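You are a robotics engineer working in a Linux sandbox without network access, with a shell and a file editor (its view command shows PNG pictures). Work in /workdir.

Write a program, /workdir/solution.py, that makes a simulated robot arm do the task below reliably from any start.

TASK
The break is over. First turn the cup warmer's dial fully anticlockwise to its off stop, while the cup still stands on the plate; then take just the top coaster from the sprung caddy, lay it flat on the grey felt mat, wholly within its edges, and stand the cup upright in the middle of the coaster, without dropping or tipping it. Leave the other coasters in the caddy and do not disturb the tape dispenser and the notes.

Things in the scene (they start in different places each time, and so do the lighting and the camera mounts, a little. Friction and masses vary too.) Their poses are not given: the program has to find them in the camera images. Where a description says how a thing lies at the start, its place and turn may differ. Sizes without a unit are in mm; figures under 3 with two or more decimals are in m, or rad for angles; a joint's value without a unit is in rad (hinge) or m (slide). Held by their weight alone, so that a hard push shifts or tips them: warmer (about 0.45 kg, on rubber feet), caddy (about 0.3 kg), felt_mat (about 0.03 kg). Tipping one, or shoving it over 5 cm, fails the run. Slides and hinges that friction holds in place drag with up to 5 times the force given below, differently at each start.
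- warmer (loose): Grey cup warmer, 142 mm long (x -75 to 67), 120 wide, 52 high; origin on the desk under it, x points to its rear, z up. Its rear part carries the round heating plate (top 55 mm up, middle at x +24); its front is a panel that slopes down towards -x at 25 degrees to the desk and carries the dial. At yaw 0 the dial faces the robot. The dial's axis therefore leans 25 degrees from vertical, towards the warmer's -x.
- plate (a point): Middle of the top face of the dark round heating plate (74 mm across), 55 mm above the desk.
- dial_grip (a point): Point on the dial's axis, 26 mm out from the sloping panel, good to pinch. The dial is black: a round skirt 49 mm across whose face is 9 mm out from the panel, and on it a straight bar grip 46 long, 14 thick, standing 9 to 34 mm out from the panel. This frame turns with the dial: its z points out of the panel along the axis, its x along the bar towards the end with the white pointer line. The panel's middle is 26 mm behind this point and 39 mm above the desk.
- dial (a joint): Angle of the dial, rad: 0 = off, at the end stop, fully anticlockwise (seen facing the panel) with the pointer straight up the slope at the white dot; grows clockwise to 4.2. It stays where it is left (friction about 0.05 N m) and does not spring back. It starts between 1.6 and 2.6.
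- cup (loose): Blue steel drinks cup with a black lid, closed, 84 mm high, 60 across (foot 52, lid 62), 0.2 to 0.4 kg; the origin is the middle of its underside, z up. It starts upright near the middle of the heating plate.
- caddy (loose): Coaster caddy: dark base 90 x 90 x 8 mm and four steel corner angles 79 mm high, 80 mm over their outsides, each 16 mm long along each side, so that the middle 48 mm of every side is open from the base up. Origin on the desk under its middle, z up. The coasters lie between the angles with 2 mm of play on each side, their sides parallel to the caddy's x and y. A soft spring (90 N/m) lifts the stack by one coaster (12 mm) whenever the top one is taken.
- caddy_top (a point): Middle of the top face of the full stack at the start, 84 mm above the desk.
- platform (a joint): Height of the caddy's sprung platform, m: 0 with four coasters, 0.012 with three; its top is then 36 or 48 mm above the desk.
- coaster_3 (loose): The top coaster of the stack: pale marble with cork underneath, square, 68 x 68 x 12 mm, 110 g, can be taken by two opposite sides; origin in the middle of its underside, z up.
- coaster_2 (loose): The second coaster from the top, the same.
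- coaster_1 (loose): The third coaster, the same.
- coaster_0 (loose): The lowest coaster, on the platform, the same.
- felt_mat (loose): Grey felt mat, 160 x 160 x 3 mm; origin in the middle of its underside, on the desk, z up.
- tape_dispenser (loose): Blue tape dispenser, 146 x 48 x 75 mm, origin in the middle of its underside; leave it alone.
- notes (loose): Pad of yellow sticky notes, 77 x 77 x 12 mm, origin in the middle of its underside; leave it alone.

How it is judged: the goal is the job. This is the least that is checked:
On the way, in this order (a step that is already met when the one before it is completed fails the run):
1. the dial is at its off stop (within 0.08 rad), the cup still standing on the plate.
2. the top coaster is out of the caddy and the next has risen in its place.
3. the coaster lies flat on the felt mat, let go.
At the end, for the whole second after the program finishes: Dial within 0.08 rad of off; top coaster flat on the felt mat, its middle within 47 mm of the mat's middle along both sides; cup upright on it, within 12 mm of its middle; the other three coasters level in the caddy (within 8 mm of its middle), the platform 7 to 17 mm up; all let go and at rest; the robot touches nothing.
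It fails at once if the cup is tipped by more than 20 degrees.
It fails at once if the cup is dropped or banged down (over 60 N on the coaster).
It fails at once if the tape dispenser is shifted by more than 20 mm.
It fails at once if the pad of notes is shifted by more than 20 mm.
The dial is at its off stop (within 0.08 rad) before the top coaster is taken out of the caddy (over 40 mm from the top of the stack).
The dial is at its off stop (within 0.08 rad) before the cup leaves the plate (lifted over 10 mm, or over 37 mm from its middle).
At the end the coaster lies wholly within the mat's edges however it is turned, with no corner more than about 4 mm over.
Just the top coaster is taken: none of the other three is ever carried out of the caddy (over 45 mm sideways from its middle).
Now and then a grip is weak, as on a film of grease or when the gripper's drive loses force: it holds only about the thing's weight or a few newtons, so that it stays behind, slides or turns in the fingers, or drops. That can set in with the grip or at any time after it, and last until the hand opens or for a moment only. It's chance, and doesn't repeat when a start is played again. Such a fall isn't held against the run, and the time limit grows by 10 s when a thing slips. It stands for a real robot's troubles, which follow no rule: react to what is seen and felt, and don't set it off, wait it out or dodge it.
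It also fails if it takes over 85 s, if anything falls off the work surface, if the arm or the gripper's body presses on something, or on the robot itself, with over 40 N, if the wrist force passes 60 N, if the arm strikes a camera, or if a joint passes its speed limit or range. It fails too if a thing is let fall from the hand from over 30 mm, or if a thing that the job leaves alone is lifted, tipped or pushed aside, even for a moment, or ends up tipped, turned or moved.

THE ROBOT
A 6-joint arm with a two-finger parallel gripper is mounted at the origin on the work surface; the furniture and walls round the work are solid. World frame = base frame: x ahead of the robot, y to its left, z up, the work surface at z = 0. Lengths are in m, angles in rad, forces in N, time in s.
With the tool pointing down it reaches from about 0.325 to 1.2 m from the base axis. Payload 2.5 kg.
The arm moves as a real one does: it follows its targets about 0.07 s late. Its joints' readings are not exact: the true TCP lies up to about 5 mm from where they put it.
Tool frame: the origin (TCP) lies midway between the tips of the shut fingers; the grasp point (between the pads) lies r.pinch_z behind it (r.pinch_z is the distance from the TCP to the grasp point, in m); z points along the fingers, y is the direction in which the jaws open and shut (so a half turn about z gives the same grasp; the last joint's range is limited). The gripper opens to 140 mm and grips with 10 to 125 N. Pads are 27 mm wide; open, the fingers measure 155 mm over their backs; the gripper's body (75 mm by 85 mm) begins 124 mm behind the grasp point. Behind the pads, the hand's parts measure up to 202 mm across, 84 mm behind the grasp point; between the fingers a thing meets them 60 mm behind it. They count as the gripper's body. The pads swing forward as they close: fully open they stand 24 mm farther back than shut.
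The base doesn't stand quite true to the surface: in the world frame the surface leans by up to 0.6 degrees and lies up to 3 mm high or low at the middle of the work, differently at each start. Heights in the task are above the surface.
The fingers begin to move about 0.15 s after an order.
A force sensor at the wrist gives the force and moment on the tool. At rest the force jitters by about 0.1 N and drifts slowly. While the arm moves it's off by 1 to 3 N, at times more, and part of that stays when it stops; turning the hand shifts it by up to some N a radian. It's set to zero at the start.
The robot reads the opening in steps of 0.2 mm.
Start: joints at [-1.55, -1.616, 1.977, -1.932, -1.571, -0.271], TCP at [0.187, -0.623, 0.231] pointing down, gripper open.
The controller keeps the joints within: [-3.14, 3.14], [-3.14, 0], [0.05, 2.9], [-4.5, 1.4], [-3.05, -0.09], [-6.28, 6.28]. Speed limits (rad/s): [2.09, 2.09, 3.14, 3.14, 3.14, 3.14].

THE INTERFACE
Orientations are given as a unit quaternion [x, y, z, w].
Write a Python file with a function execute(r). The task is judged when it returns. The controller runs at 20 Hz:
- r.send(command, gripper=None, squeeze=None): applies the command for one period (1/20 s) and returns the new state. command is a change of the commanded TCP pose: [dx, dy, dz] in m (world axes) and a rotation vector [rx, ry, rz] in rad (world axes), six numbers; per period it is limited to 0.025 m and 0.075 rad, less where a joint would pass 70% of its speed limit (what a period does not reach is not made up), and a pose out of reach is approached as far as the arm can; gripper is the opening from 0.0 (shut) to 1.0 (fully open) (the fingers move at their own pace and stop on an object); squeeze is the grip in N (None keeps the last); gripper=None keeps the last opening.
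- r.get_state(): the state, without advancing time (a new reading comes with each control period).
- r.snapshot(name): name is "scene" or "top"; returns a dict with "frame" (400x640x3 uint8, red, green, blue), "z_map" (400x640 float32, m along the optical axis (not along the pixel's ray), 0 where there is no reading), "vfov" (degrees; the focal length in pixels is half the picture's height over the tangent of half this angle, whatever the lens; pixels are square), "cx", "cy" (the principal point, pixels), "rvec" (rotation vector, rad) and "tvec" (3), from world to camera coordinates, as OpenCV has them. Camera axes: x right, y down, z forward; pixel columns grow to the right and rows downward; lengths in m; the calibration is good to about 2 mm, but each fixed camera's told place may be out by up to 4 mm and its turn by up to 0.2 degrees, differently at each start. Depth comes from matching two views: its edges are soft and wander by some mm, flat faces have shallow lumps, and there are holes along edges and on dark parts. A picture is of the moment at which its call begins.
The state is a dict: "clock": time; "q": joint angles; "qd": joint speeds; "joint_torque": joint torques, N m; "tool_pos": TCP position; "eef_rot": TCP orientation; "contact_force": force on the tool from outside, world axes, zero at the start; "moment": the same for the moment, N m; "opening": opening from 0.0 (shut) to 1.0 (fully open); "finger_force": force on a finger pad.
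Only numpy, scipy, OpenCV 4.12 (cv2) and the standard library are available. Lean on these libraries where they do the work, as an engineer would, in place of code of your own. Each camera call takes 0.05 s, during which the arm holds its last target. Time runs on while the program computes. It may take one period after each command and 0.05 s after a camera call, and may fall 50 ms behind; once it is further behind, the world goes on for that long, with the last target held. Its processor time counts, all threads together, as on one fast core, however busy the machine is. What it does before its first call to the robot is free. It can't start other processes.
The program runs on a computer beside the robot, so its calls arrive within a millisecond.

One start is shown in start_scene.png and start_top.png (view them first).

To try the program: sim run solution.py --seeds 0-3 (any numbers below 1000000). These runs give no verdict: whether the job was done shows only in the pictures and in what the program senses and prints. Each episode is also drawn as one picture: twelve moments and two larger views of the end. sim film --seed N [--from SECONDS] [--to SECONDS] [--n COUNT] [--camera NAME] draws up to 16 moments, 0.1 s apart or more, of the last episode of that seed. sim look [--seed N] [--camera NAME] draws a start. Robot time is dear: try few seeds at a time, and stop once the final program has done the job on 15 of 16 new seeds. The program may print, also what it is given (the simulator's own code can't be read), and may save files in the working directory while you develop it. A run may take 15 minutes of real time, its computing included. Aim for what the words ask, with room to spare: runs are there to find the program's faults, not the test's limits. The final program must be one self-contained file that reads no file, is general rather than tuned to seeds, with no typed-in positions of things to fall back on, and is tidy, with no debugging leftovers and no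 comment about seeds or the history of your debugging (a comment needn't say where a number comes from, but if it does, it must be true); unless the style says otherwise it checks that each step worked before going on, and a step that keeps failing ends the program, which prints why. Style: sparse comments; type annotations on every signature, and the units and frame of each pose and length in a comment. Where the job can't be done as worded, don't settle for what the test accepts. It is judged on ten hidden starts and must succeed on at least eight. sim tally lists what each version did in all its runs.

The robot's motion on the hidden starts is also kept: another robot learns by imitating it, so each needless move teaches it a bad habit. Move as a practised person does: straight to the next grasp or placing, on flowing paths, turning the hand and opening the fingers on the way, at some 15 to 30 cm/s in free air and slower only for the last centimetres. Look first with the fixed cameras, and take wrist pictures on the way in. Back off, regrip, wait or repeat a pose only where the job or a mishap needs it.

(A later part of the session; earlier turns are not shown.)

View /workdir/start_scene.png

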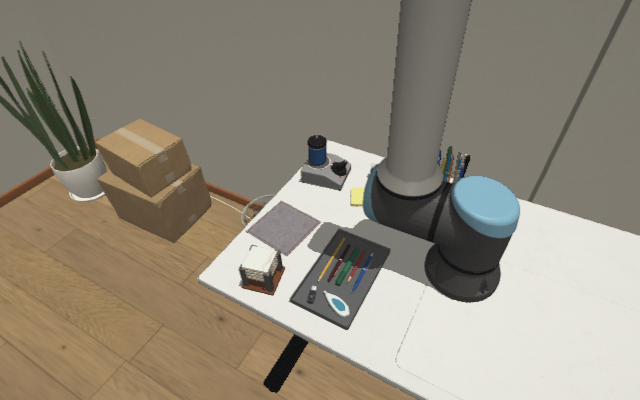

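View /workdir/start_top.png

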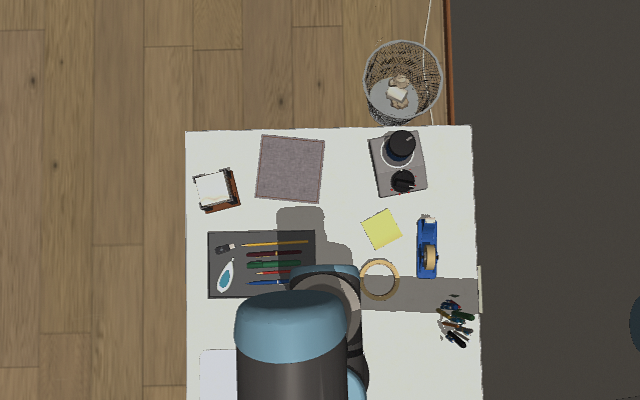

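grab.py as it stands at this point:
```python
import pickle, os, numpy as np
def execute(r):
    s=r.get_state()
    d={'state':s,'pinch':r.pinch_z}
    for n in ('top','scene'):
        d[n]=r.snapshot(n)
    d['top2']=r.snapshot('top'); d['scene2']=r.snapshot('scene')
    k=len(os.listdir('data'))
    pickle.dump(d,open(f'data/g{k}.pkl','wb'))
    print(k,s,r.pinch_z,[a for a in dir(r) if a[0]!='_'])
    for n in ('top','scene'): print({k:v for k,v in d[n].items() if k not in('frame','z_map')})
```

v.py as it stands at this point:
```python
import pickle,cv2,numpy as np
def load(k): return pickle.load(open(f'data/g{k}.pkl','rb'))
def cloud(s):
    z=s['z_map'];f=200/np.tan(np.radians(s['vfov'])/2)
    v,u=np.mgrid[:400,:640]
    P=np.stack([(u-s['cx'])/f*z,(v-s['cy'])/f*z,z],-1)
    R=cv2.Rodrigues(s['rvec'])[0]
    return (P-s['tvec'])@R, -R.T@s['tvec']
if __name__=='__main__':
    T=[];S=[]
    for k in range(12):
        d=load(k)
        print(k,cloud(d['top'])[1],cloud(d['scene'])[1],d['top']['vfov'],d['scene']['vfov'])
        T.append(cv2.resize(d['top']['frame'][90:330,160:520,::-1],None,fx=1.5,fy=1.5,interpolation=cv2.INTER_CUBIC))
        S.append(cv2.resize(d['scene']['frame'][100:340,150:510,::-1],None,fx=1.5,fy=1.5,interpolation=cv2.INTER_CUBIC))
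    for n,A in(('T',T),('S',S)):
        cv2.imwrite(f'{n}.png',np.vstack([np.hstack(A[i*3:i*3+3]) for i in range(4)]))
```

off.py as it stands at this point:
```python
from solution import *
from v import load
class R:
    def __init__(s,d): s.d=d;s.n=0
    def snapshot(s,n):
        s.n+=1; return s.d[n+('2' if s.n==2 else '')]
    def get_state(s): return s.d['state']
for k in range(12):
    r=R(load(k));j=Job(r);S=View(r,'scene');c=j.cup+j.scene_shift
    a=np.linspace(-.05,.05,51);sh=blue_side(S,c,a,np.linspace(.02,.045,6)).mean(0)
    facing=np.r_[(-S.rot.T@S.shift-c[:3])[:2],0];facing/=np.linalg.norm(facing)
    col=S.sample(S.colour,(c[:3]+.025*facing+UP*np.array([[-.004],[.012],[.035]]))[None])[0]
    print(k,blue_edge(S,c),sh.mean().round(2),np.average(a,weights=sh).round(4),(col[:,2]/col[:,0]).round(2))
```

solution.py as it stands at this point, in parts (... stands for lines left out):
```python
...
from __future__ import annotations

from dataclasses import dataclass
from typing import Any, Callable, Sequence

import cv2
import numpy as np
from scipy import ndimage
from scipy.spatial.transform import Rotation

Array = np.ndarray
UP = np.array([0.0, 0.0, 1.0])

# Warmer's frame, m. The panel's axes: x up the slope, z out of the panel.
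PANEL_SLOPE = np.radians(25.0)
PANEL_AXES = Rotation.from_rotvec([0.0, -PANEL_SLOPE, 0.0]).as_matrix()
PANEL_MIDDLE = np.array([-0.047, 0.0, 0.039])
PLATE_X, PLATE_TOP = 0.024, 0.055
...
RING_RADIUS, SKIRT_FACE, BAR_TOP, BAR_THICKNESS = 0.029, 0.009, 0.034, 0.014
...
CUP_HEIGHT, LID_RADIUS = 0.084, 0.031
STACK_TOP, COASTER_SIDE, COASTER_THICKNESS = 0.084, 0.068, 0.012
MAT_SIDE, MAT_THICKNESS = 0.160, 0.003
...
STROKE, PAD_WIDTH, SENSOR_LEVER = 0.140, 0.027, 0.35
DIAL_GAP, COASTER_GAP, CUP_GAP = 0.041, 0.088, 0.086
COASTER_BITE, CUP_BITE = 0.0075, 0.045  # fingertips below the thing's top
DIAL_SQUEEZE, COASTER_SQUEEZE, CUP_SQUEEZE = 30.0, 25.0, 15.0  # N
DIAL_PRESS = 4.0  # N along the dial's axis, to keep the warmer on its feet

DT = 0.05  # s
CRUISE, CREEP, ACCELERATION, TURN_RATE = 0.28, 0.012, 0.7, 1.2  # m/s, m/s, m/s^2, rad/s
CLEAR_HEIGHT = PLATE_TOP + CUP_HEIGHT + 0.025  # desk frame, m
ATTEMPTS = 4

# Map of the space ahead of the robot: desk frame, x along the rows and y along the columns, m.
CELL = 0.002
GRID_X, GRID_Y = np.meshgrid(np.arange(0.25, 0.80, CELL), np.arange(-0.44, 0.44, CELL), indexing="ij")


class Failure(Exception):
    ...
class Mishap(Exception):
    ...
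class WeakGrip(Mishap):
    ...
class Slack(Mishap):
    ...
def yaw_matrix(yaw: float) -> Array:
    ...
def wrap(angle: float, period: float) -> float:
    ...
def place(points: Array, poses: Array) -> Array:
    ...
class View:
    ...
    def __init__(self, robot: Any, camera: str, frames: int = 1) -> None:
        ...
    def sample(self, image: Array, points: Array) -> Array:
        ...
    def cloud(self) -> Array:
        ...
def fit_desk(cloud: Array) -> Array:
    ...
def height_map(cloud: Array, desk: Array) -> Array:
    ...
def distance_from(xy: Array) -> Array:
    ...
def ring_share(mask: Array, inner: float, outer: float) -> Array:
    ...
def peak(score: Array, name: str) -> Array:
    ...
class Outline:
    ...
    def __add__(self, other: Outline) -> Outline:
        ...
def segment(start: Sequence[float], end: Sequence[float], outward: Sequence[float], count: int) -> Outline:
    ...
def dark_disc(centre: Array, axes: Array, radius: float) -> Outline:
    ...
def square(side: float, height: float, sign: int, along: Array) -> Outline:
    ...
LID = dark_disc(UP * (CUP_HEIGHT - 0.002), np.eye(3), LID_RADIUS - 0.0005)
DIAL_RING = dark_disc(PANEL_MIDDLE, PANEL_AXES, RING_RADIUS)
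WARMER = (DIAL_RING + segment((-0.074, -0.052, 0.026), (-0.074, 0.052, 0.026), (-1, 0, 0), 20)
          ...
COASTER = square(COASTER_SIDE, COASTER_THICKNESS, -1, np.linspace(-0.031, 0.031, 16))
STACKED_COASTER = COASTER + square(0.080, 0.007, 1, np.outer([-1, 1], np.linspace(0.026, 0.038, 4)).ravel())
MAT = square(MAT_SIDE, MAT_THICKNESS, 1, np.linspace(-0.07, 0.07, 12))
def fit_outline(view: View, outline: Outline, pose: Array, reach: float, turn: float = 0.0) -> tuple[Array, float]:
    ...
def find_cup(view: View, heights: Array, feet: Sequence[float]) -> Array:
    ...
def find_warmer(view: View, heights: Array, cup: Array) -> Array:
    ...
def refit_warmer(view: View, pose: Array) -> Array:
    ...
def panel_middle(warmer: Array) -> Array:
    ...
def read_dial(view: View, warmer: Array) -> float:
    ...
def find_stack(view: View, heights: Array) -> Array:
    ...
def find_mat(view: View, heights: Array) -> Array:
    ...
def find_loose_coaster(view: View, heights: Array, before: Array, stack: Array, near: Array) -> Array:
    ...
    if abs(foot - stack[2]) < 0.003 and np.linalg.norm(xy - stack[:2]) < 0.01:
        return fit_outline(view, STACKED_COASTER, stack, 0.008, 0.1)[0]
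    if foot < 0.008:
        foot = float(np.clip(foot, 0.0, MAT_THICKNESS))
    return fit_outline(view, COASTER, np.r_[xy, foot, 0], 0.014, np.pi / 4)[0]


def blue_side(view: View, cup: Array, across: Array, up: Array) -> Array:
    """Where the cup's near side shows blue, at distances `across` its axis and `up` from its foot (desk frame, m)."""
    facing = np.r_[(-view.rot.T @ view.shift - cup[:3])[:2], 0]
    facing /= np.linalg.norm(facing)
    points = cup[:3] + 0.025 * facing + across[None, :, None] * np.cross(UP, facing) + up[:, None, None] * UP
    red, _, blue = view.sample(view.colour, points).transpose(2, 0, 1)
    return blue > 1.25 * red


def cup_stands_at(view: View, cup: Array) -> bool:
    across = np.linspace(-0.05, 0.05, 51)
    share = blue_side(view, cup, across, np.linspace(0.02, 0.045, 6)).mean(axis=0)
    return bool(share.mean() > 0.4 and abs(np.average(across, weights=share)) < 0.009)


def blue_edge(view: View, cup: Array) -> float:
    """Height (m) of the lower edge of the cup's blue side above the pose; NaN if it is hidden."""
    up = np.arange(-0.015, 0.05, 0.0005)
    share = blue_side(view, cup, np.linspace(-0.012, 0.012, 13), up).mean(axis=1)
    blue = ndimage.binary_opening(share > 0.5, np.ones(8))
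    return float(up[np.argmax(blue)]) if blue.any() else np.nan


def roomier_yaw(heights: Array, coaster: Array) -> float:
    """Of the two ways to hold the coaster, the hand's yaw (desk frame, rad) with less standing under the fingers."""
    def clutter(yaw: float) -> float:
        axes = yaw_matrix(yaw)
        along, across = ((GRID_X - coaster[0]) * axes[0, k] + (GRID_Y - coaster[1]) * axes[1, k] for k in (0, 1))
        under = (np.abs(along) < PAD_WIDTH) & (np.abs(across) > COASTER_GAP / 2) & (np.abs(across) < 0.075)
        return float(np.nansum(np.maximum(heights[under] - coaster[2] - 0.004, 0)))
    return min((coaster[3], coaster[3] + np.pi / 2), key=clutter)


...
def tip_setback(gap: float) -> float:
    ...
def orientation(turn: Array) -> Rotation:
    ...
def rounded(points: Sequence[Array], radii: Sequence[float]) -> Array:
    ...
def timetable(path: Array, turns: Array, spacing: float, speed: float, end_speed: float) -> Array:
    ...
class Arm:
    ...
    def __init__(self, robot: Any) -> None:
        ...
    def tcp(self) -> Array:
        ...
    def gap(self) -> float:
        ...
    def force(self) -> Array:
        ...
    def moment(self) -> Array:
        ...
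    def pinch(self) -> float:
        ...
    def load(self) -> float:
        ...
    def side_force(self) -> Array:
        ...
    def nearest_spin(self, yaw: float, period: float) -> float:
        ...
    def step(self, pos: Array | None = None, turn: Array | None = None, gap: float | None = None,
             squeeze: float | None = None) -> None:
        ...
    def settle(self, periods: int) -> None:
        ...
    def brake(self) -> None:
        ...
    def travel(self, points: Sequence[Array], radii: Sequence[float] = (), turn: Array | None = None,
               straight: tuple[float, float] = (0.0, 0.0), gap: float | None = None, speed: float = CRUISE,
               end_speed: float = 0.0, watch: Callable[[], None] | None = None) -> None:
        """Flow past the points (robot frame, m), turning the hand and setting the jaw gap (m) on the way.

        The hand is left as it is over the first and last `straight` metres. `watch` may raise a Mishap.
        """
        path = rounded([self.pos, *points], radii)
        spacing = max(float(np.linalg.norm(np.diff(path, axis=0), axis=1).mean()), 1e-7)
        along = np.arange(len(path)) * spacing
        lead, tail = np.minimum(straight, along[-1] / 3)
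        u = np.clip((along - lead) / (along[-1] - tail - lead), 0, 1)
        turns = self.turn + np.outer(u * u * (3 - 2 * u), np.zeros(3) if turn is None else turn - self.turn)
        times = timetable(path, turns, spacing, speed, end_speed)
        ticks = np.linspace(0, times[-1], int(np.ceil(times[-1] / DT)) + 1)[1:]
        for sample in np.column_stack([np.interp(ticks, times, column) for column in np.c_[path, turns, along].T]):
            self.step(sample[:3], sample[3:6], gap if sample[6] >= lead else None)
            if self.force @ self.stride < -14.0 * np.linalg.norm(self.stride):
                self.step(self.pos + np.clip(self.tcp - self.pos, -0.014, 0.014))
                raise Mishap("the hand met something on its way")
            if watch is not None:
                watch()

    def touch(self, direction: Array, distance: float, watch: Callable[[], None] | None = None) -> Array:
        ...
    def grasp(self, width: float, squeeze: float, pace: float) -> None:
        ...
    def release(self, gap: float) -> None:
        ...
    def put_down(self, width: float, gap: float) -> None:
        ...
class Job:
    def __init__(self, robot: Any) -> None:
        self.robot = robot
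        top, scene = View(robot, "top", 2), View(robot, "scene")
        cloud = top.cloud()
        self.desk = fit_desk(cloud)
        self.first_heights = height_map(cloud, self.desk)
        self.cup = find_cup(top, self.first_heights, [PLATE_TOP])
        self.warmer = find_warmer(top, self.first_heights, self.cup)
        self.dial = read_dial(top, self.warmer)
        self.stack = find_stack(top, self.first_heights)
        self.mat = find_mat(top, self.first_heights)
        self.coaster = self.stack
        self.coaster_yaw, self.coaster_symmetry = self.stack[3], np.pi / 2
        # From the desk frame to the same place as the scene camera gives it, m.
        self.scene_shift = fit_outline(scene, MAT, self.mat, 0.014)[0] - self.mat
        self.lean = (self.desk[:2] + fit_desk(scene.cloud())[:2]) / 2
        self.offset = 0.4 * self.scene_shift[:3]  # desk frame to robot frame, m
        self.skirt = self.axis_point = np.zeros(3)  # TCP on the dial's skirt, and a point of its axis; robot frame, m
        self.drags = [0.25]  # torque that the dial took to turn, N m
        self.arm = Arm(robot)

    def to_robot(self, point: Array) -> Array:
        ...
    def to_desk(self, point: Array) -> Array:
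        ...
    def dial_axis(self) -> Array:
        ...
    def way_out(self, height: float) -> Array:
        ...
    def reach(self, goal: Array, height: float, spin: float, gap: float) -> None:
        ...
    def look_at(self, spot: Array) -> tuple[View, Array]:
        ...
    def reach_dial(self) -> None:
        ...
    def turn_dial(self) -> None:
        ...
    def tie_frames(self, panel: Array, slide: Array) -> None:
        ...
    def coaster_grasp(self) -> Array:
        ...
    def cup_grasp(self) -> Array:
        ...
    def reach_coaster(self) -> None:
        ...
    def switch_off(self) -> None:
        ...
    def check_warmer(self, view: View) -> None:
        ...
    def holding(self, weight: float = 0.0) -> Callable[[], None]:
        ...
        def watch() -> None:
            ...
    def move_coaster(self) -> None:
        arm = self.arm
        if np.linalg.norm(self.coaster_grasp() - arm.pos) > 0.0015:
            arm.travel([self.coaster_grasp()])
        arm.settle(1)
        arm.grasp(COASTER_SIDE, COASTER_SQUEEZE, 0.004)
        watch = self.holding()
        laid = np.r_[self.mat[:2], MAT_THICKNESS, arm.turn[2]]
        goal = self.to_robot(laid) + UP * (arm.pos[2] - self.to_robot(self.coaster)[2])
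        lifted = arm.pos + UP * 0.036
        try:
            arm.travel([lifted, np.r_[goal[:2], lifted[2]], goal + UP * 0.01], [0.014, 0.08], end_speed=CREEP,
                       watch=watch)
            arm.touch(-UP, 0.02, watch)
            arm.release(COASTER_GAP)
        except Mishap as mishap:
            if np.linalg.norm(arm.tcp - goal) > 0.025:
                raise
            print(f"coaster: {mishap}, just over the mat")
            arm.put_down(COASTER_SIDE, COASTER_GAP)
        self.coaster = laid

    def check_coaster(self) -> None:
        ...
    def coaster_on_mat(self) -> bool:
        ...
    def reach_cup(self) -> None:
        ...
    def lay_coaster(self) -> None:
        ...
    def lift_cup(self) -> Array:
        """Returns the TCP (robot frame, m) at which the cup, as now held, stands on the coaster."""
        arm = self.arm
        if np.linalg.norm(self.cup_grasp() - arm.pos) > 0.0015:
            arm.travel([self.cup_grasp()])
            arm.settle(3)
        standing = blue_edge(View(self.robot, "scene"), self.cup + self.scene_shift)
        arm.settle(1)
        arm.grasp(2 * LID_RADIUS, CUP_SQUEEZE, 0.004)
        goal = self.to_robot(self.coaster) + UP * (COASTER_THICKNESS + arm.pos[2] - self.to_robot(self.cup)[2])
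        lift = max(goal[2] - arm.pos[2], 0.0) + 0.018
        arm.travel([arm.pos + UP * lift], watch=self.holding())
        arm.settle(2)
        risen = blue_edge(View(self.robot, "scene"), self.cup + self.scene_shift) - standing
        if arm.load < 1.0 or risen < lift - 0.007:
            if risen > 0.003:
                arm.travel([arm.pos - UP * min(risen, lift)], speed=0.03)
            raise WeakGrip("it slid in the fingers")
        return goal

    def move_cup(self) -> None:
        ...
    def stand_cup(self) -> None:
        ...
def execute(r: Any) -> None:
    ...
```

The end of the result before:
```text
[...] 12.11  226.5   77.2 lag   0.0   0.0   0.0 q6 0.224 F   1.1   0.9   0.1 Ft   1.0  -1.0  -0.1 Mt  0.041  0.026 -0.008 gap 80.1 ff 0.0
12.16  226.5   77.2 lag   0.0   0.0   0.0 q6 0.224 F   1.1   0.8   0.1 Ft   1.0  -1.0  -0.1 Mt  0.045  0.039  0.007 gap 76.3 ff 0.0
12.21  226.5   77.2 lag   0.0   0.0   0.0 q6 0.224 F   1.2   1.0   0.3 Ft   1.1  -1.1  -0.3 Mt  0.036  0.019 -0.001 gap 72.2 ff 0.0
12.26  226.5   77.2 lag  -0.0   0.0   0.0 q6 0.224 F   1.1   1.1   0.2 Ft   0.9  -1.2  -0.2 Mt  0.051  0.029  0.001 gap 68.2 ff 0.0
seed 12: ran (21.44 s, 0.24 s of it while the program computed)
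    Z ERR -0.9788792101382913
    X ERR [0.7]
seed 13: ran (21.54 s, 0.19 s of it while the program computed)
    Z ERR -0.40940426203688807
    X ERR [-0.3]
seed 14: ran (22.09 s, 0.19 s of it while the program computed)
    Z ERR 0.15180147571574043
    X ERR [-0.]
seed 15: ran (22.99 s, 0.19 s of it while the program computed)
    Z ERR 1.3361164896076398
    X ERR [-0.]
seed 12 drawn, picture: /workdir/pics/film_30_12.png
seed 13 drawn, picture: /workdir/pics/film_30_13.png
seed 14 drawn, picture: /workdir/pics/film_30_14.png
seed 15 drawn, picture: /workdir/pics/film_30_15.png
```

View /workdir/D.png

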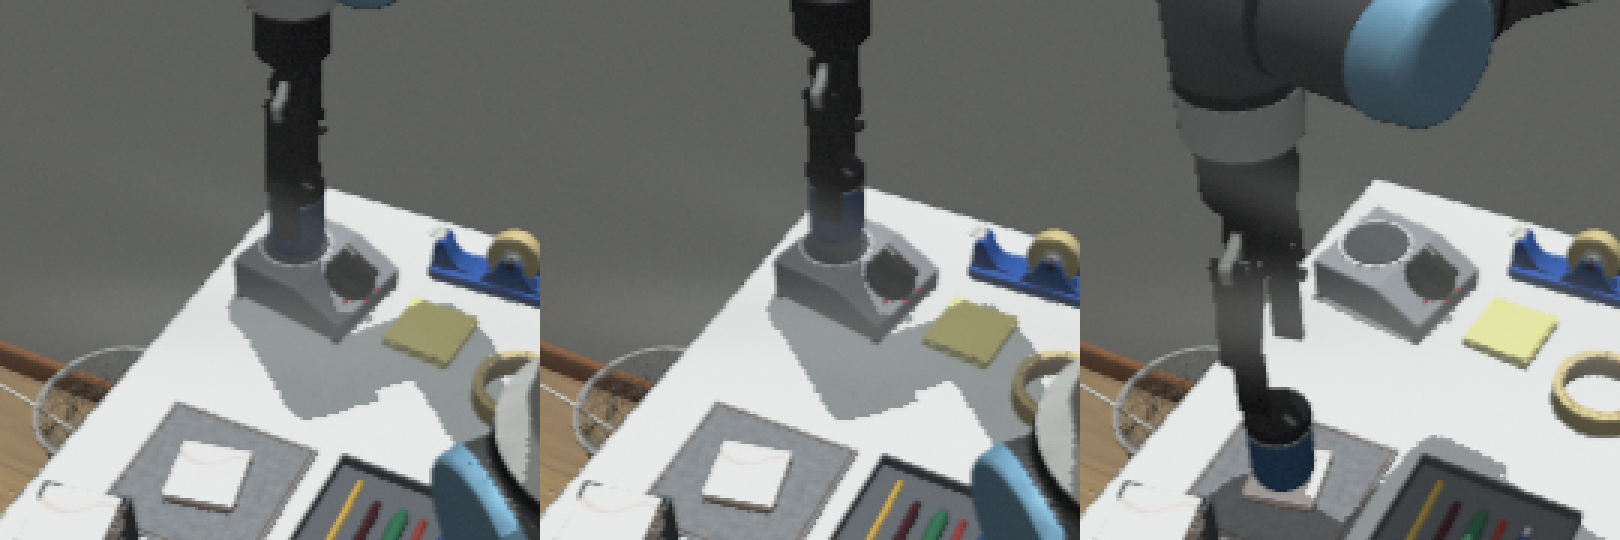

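```bash
cd /workdir; python3 - <<'E'
s=open('solution.py').read()
def rep(a,b):
    global s
    assert s.count(a)==1,a
    s=s.replace(a,b)
rep('''        standing = blue_edge(View(self.robot, "scene"), self.cup + self.scene_shift)
''','''        # Glare on the lens can only raise the edge that is seen.
        standing = np.fmin(blue_edge(View(self.robot, "scene"), self.cup + self.scene_shift), 0.003)
''')
rep('''def blue_side(view: View, cup: Array, across: Array, up: Array) -> Array:
    """Where the cup's near side shows blue, at''','''def blueness(view: View, cup: Array, across: Array, up: Array) -> Array:
    """Blue over red on the cup's near side, at''')
rep("return blue > 1.25 * red","return blue / (red + 1.0)")
rep("blue_side(view, cup, across, np.linspace(0.02, 0.045, 6)).mean","(blueness(view, cup, across, np.linspace(0.02, 0.045, 6)) > 1.16).mean")
rep("share.mean() > 0.4","share.mean() > 0.3")
rep("blue_side(view, cup, np.linspace(-0.012, 0.012, 13), up).mean","(blueness(view, cup, np.linspace(-0.012, 0.012, 13), up) > 1.25).mean")
open('solution.py','w').write(s)
E
sim run grab.py --seeds 100-139 | grep -c ran
cat > off.py <<'E'
from solution import *
from v import load
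import os
np.set_printoptions(precision=1,suppress=True)
class R:
    def __init__(s,d): s.d=d;s.n=0
    def snapshot(s,n):
        s.n+=1; return s.d[n+('2' if s.n==2 else '')]
    def get_state(s): return s.d['state']
tiles=[]
for k in range(12,len(os.listdir('data'))):
    try: r=R(load(k));j=Job(r)
    except Exception as e: print(k,repr(e));continue
    S=View(r,'scene');T=View(r,'top')
    sc=[fit_outline(T,o,p,0)[1] for o,p in((LID,j.cup),(DIAL_RING,j.warmer),(STACKED_COASTER,j.stack),(MAT,j.mat))]
    print(k,'w',j.warmer*1e3,'dial %.2f'%j.dial,'cup',(j.cup-j.warmer)[:3]@yaw_matrix(j.warmer[3])*1e3,'sh',j.scene_shift[:2]*1e3,np.round(np.array(sc)*100),'d %.0f %.0f'%(1e3*np.linalg.norm((j.mat-j.cup)[:2]),1e3*np.linalg.norm((j.mat-j.stack)[:2])),cup_stands_at(S,j.cup+j.scene_shift),'%.1f'%(1e3*blue_edge(S,j.cup+j.scene_shift)))
    im=cv2.resize(T.colour[90:230,160:500,::-1].astype('u1'),None,fx=1.5,fy=1.5)
    ptr=PANEL_MIDDLE+np.array([[x*np.cos(j.dial),-x*np.sin(j.dial),BAR_TOP] for x in (-.02,-.015,-.01,-.005,0,.03,.035)])@PANEL_AXES.T
    for o,p in((LID.points[::2],j.cup),(WARMER.points[::2],j.warmer),(COASTER.points[::2],j.stack),(MAT.points,j.mat),(ptr,j.warmer)):
        c=place(o,p[None])[0]@T.rot.T+T.shift;q=(c[:,:2]/c[:,2:]*T.focal+T.centre-[160,90]+.5)*1.5
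        for u,v in q.astype(int): im[v:v+1,u:u+2]=(0,255,0)
    tiles.append(im)
cv2.imwrite('D.png',np.vstack([np.hstack(tiles[i:i+4]) for i in range(0,len(tiles)-3,4)]))
E
python3 off.py
```

View /workdir/D.png

```text
40
12 w [ 496.8 -140.7    0.   -82.4] dial 1.76 cup [24.5  1.8 55. ] sh [-7.7  1.5] [47. 45. 41. 54.] d 203 204 True -1.0
13 w [ 517.1 -173.7    0.    46.8] dial 1.70 cup [18.4  4.6 55. ] sh [0.5 6.2] [62. 78. 46. 50.] d 198 247 True 4.0
14 w [481.  203.4   0.  181. ] dial 2.59 cup [26.5 -2.3 55. ] sh [-3.5 -8.2] [66. 74. 38. 43.] d 207 210 True 2.5
15 w [ 510.6  232.4    0.  -224. ] dial 1.90 cup [25.2 -0.2 55. ] sh [1.7 4.2] [46. 45. 35. 45.] d 229 262 True 2.0
16 w [ 507.5  192.6    0.  -184.9] dial 1.96 cup [26.5 -3.9 55. ] sh [3.5 3.2] [67. 80. 38. 46.] d 190 233 True 1.5
17 w [ 422.2 -283.9    0.     3.1] dial 1.73 cup [22.7 -0.1 55. ] sh [  0.5 -11. ] [60. 76. 38. 48.] d 332 209 True 7.5
18 w [ 504.2 -183.4    0.   113.4] dial 1.76 cup [20.6  3.6 55. ] sh [0.7 5.2] [66. 77. 31. 39.] d 218 267 True 3.5
19 w [469.8 134.6   0.  -16. ] dial 2.26 cup [20.7 -2.9 55. ] sh [3.8 3.5] [64. 76. 40. 43.] d 174 257 True 4.5
20 w [ 508.8 -219.5    0.   -80.6] dial 2.24 cup [19.4  5.2 55. ] sh [-3.2  1. ] [63. 72. 41. 51.] d 247 216 True 3.0
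21 w [514.2 225.    0.   -1.2] dial 2.54 cup [24.2 -1.1 55. ] sh [5.7 3.2] [67. 67. 43. 51.] d 224 280 True 4.0
22 w [468.  224.2   0.   76.1] dial 2.41 cup [22.7 -1.6 55. ] sh [-1.   1.3] [69. 53. 43. 42.] d 181 293 True 0.5
23 w [484.2 184.1   0.  -78.5] dial 1.82 cup [21.1  2.2 55. ] sh [ 3.5 12.2] [56. 78. 38. 49.] d 187 184 True 2.0
24 w [ 471.6  207.4    0.  -236.5] dial 2.54 cup [25.2  2.7 55. ] sh [ 1.  -3.3] [68. 74. 49. 54.] d 200 172 True 6.5
25 w [ 495.7 -222.2    0.    45.6] dial 1.83 cup [21.9 -1.  55. ] sh [-3.3 -0.8] [54. 54. 33. 40.] d 253 196 True 4.0
26 w [ 505.7 -273.8    0.   160.1] dial 2.17 cup [20.8  1.8 55. ] sh [2.7 0.5] [62. 74. 37. 35.] d 292 201 True 8.0
27 w [478.1 239.1   0.  101.5] dial 2.40 cup [20.4 -2.  55. ] sh [ 4. 13.] [66. 79. 34. 34.] d 267 237 True 2.5
28 w [ 504.1 -270.7    0.   220.2] dial 2.07 cup [28.5 -2.7 55. ] sh [-1. -1.] [46. 29. 34. 36.] d 322 202 True 4.5
29 w [ 491.4 -247.9    0.   -68.5] dial 2.55 cup [27.3  3.6 55. ] sh [-4.3 -0.8] [65. 71. 37. 48.] d 266 183 True 1.0
30 w [ 465.5  214.7    0.  -174.6] dial 2.16 cup [25.4 -1.1 55. ] sh [-5.5 -5.3] [51. 71. 38. 44.] d 194 235 True 3.0
31 w [ 472.9 -270.4    0.  -144. ] dial 1.64 cup [23.1  1.1 55. ] sh [-3.5  2.3] [63. 76. 38. 42.] d 321 174 True 3.5
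32 w [481.6 145.5   0.   83.6] dial 1.70 cup [21.5 -0.  55. ] sh [3.  3.8] [60. 76. 35. 44.] d 262 184 True -0.5
33 w [ 511.5 -133.3    0.     6.2] dial 2.00 cup [23.1  5.4 55. ] sh [-1.7  9.3] [39. 44. 37. 44.] d 177 179 True 2.0
34 w [ 488.6  193.5    0.  -142.1] dial 2.59 cup [21.8  2.3 55. ] sh [-0.3  7. ] [42. 45. 41. 45.] d 187 180 True 2.5
35 w [ 469.4 -221.1    0.  -154. ] dial 2.17 cup [21.6  2.6 55. ] sh [-5.2 -4.8] [64. 71. 40. 52.] d 175 235 True 2.0
36 w [487.3 250.6   0.  123.6] dial 2.43 cup [22.1 -0.4 55. ] sh [-4.8  7.2] [63. 76. 48. 57.] d 210 169 True 0.5
37 w [ 511.2 -164.7    0.  -166.7] dial 2.53 cup [26.3 -1.3 55. ] sh [ 2.8 -0.3] [43. 44. 43. 35.] d 248 205 True 6.5
38 w [468.2 180.9   0.  243.3] dial 1.94 cup [23.3 -2.8 55. ] sh [-0.2  6.5] [66. 79. 40. 53.] d 174 175 True 4.5
39 w [506.9 222.4   0.  207.7] dial 2.14 cup [22.2  1.6 55. ] sh [-5.7  0. ] [55. 63. 36. 51.] d 233 289 True 4.0
40 w [517.8 273.7   0.  -47.7] dial 1.65 cup [26.2 -4.9 55. ] sh [-2.3  4.8] [61. 79. 40. 48.] d 287 184 True 3.5
41 w [ 472.3 -221.4    0.   202.3] dial 2.53 cup [24.7  4.  55. ] sh [ 3.8 -5. ] [64. 73. 45. 51.] d 198 244 True 1.0
42 w [ 507.9  213.3    0.  -171. ] dial 2.45 cup [21.1 -1.  55. ] sh [-1.2  7.5] [64. 74. 36. 53.] d 221 253 True 2.0
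43 w [470.5 259.6   0.  -49.3] dial 2.32 cup [21.7  2.2 55. ] sh [-4.  -2.5] [55. 79. 37. 43.] d 233 235 True nan
44 w [481.7 140.3   0.  153.9] dial 2.03 cup [26.9  3.2 55. ] sh [-1.  -1.8] [71. 70. 40. 38.] d 165 281 True -1.5
45 w [ 522.  -150.6    0.    36.8] dial 1.87 cup [24.5 -1.2 55. ] sh [0.8 2. ] [47. 57. 35. 36.] d 185 160 True 1.5
46 w [496.4 237.8   0.  191.5] dial 2.14 cup [26.7  2.1 55. ] sh [ 0.  11.2] [53. 50. 37. 48.] d 249 241 True 4.5
47 w [470.9 163.1   0.  140.8] dial 1.79 cup [22.   0.5 55. ] sh [-4.8  9.2] [64. 78. 43. 49.] d 261 170 True 2.0
48 w [ 461.6 -271.     0.   -64.1] dial 1.78 cup [23.7  1.9 55. ] sh [ 1.  -3.5] [64. 72. 49. 46.] d 298 231 True 2.5
49 w [473.5 216.4   0.   71.5] dial 2.17 cup [22.8 -3.8 55. ] sh [-0.8  1.5] [61. 77. 39. 37.] d 229 182 True 2.5
50 w [ 512.  -171.5    0.   223.6] dial 2.39 cup [22.7  0.8 55. ] sh [-6.5  8.2] [40. 41. 36. 41.] d 214 170 True 1.5
51 w [ 493.  -204.8    0.  -217.1] dial 1.76 cup [28.6 -1.6 55. ] sh [0.5 5.3] [51. 61. 43. 41.] d 217 234 True 3.0
```

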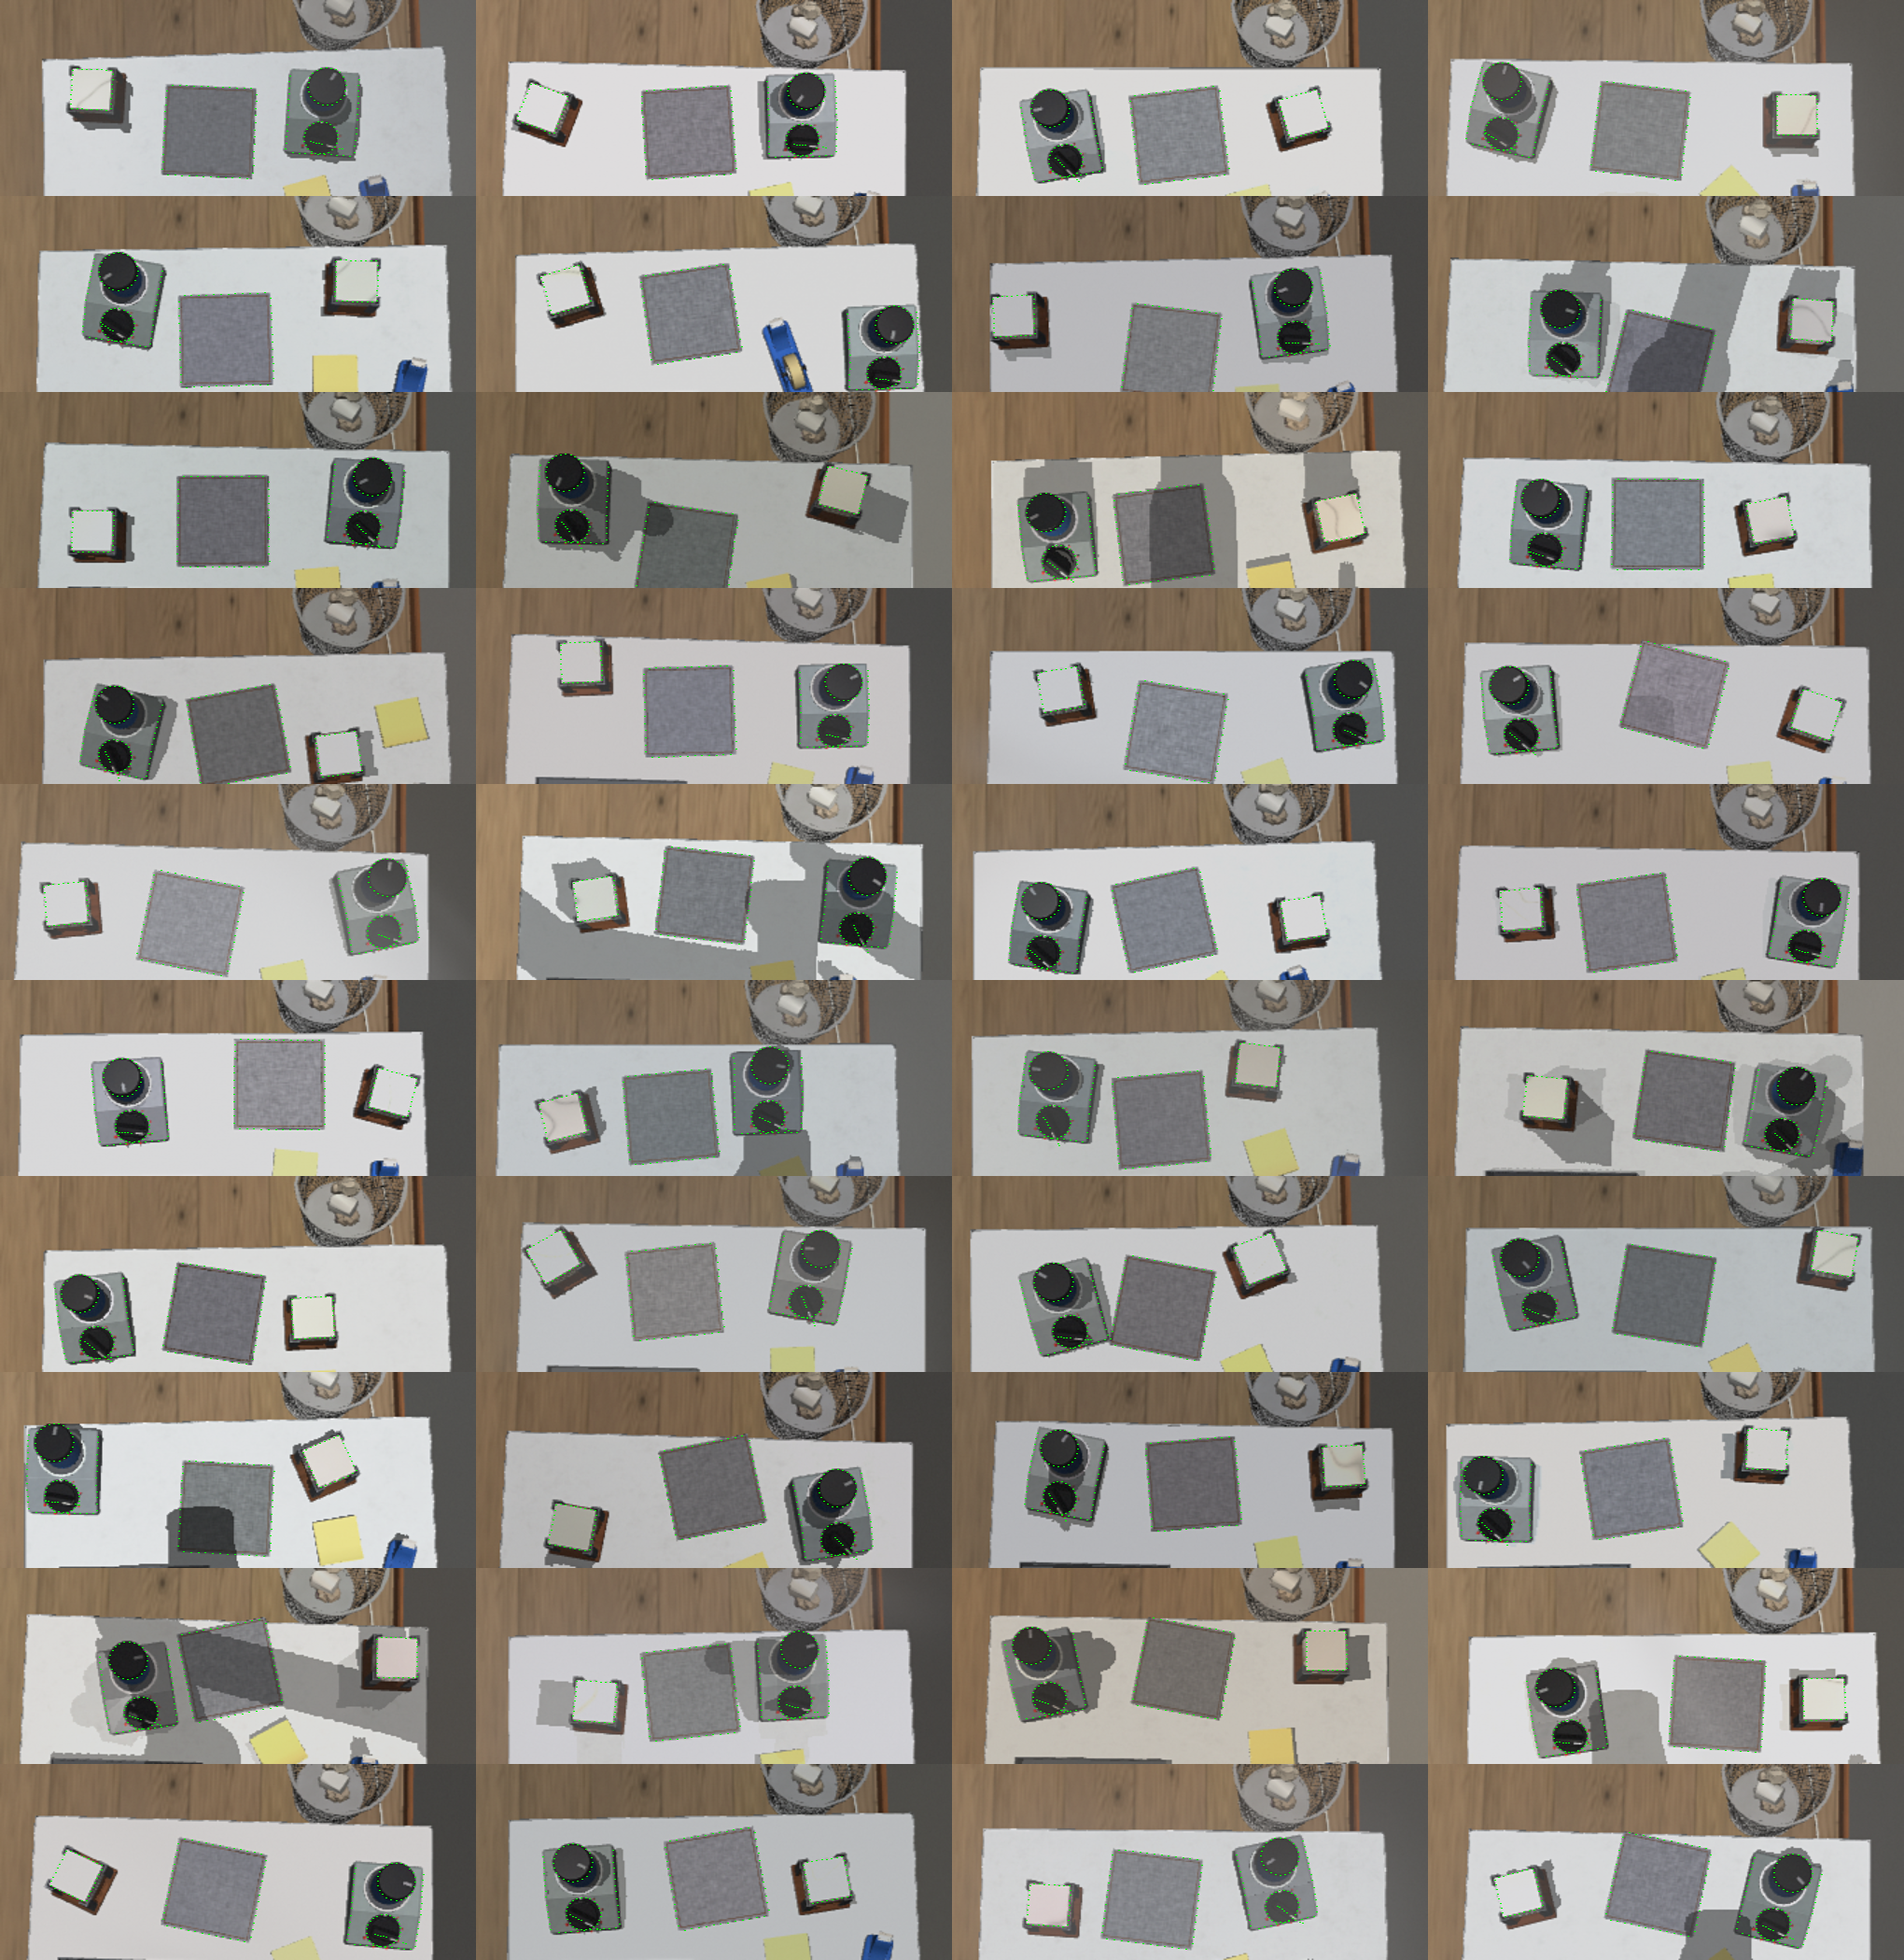

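```bash
cd /workdir; python3 - <<'E'
s=open('solution.py').read()
def rep(a,b):
    global s
    assert s.count(a)==1,a
    s=s.replace(a,b)
rep('''def roomier_yaw''','''def highest_between(heights: Array, start: Array, end: Array, half_width: float) -> float:
    """Top (m) of whatever stands in the lane between two points (desk frame, m)."""
    way = (end - start)[:2]
    along = np.clip(((GRID_X - start[0]) * way[0] + (GRID_Y - start[1]) * way[1]) / max(way @ way, 1e-9), 0, 1)
    lane = np.hypot(GRID_X - start[0] - along * way[0], GRID_Y - start[1] - along * way[1]) < half_width
    return float(heights[lane].max())


def roomier_yaw''')
rep('''        self.coaster = self.stack
''','''        # Heights of all but the cup, whose soft depth edges reach beyond it; desk frame, m.
        self.obstacles = cv2.medianBlur(np.nan_to_num(self.first_heights).astype(np.float32), 5)
        self.obstacles[distance_from(self.cup) < 0.055] = PLATE_TOP
        self.coaster = self.stack
''')
rep('''        ticks = np.linspace(0, times[-1], int(np.ceil(times[-1] / DT)) + 1)[1:]
        for sample in np.column_stack([np.interp(ticks, times, column) for column in np.c_[path, turns, along].T]):
''','''        course = interp1d(times, np.c_[path, turns, along], axis=0)
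        clock, tick, tempo = 0.0, times[-1] / np.ceil(times[-1] / DT), 1.0
        while clock < times[-1] - 1e-9:
            strain = np.max(np.abs(self.state["qd"]) / JOINT_SPEEDS)
            tempo = np.clip(tempo * 0.58 / max(strain, 0.01), 0.85 * tempo, min(tempo + 0.05, 1.0))
            clock = min(clock + tick * tempo, times[-1])
            sample = course(clock)
''')
rep("from scipy.spatial","from scipy.interpolate import interp1d\nfrom scipy.spatial")
rep("ATTEMPTS = 4","JOINT_SPEEDS = np.array([2.09, 2.09, 3.14, 3.14, 3.14, 3.14])  # rad/s; the controller cuts off at 70 %\nATTEMPTS = 4")
rep('''        lifted = arm.pos + UP * 0.036
''','''        obstacles = np.where(distance_from(self.cup) < LID_RADIUS, self.cup[2] + CUP_HEIGHT, self.obstacles)
        clear = highest_between(obstacles, self.coaster, laid, 0.06) + 0.022
        lifted = arm.pos + UP * max(clear - self.coaster[2], 0.036)
''')
rep('''        lift = max(goal[2] - arm.pos[2], 0.0) + 0.018
''','''        top = highest_between(self.obstacles, self.cup, self.coaster, LID_RADIUS + 0.015)
        lift = max(top, self.cup[2], self.coaster[2] + COASTER_THICKNESS) + 0.018 - self.cup[2]
''')
rep("up = np.arange(-0.015, 0.05, 0.0005)","up = np.arange(-0.015, 0.09, 0.0005)")
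open('solution.py','w').write(s)
E
cat > off2.py <<'E'
from solution import *
from v import load
exec(open('off.py').read().split('tiles=[]')[0])
out=[];tp=[]
for k in range(52):
    j=Job(R(load(k)))
    out.append((k,round(1e3*highest_between(j.obstacles,j.cup,j.mat,.046)),round(1e3*highest_between(j.obstacles,j.stack,j.mat,.06))))
    if k==17: print((j.obstacles[50:130:4,125:160:2]*1e3).astype(int))
print(out)
E
python3 off2.py
```

```text
[[-1 -1 -1 -1  0  1  5  7 10 12 12 14 17 19 20 20 19 18]
 [ 0 -2 -2 -2 -1  1  3  7 14 20 26 38 41 48 48 38 26 22]
 [-1 -2 -1 -1  0  1  5 11 23 31 39 54 57 64 64 56 41 33]
 [ 0  0  0  0  0  0  5 14 21 33 46 56 60 67 67 65 64 49]
 [ 1  1  1  0  0  0  5  9 18 30 43 55 60 66 70 70 67 62]
 [ 1  1  1  1  0  1  3  7 16 29 35 48 59 63 67 68 66 64]
 [ 2  2  0  0  0  1  1  3 10 19 28 41 49 60 63 64 63 62]
 [ 0  1  0  0  0  0  0  0  2 10 16 28 41 49 56 57 59 57]
 [ 0  0  0  0  0  0  0  0  0  2  7 16 27 32 42 47 47 42]
 [-1  0  0  0  0 -1 -1 -1 -1  0  2  6 15 17 23 23 20 19]
 [-1 -1 -1 -1 -1  0  0  0 -2 -2 -1  1  7  9 13 14 14 15]
 [-1 -1 -1 -1 -1 -1 -1  0 -1 -2 -1 -1  1  6  9 12 15 16]
 [ 1  1  1  2  1  0  0 -1 -1 -1 -1  0  1  4  7 12 14 19]
 [ 2  2  2  0  0  0  0  0  0 -1  0  0  0  1  4  9 14 20]
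 [ 2  2  2  0  1  0  0  0  0  0  0  0  1  2  3  6 15 24]
 [ 2  2  2  2  2  0  0  0  1  1  0  1  2  1  2  5 11 17]
 [ 1  2  2  1  0  0  0  1  1  1  0  0  1  2  0  0  4  7]
 [ 1  1  1  1  0  0  0  0  0  0  0  0  0  0  0  0  0  0]
 [ 1  1  1  2  1  0 -1 -1 -1 -2 -1 -1 -1 -1 -1  0 -1 -3]
 [ 0  0  0  0 -1 -1 -1 -1 -1 -2 -3 -2 -3 -2 -1 -1 -1 -2]]
[(0, 55, 85), (1, 55, 88), (2, 59, 84), (3, 55, 86), (4, 55, 87), (5, 55, 88), (6, 55, 87), (7, 56, 87), (8, 55, 85), (9, 55, 86), (10, 55, 84), (11, 55, 86), (12, 55, 84), (13, 55, 87), (14, 55, 87), (15, 55, 84), (16, 55, 85), (17, 55, 88), (18, 55, 84), (19, 55, 85), (20, 55, 88), (21, 55, 88), (22, 55, 88), (23, 55, 88), (24, 55, 85), (25, 57, 86), (26, 55, 86), (27, 55, 85), (28, 55, 87), (29, 55, 88), (30, 55, 87), (31, 55, 85), (32, 55, 87), (33, 55, 88), (34, 55, 86), (35, 55, 87), (36, 55, 87), (37, 55, 85), (38, 55, 87), (39, 55, 88), (40, 55, 85), (41, 55, 88), (42, 55, 85), (43, 55, 87), (44, 55, 87), (45, 55, 84), (46, 55, 87), (47, 55, 89), (48, 56, 87), (49, 55, 87), (50, 56, 85), (51, 57, 86)]
```

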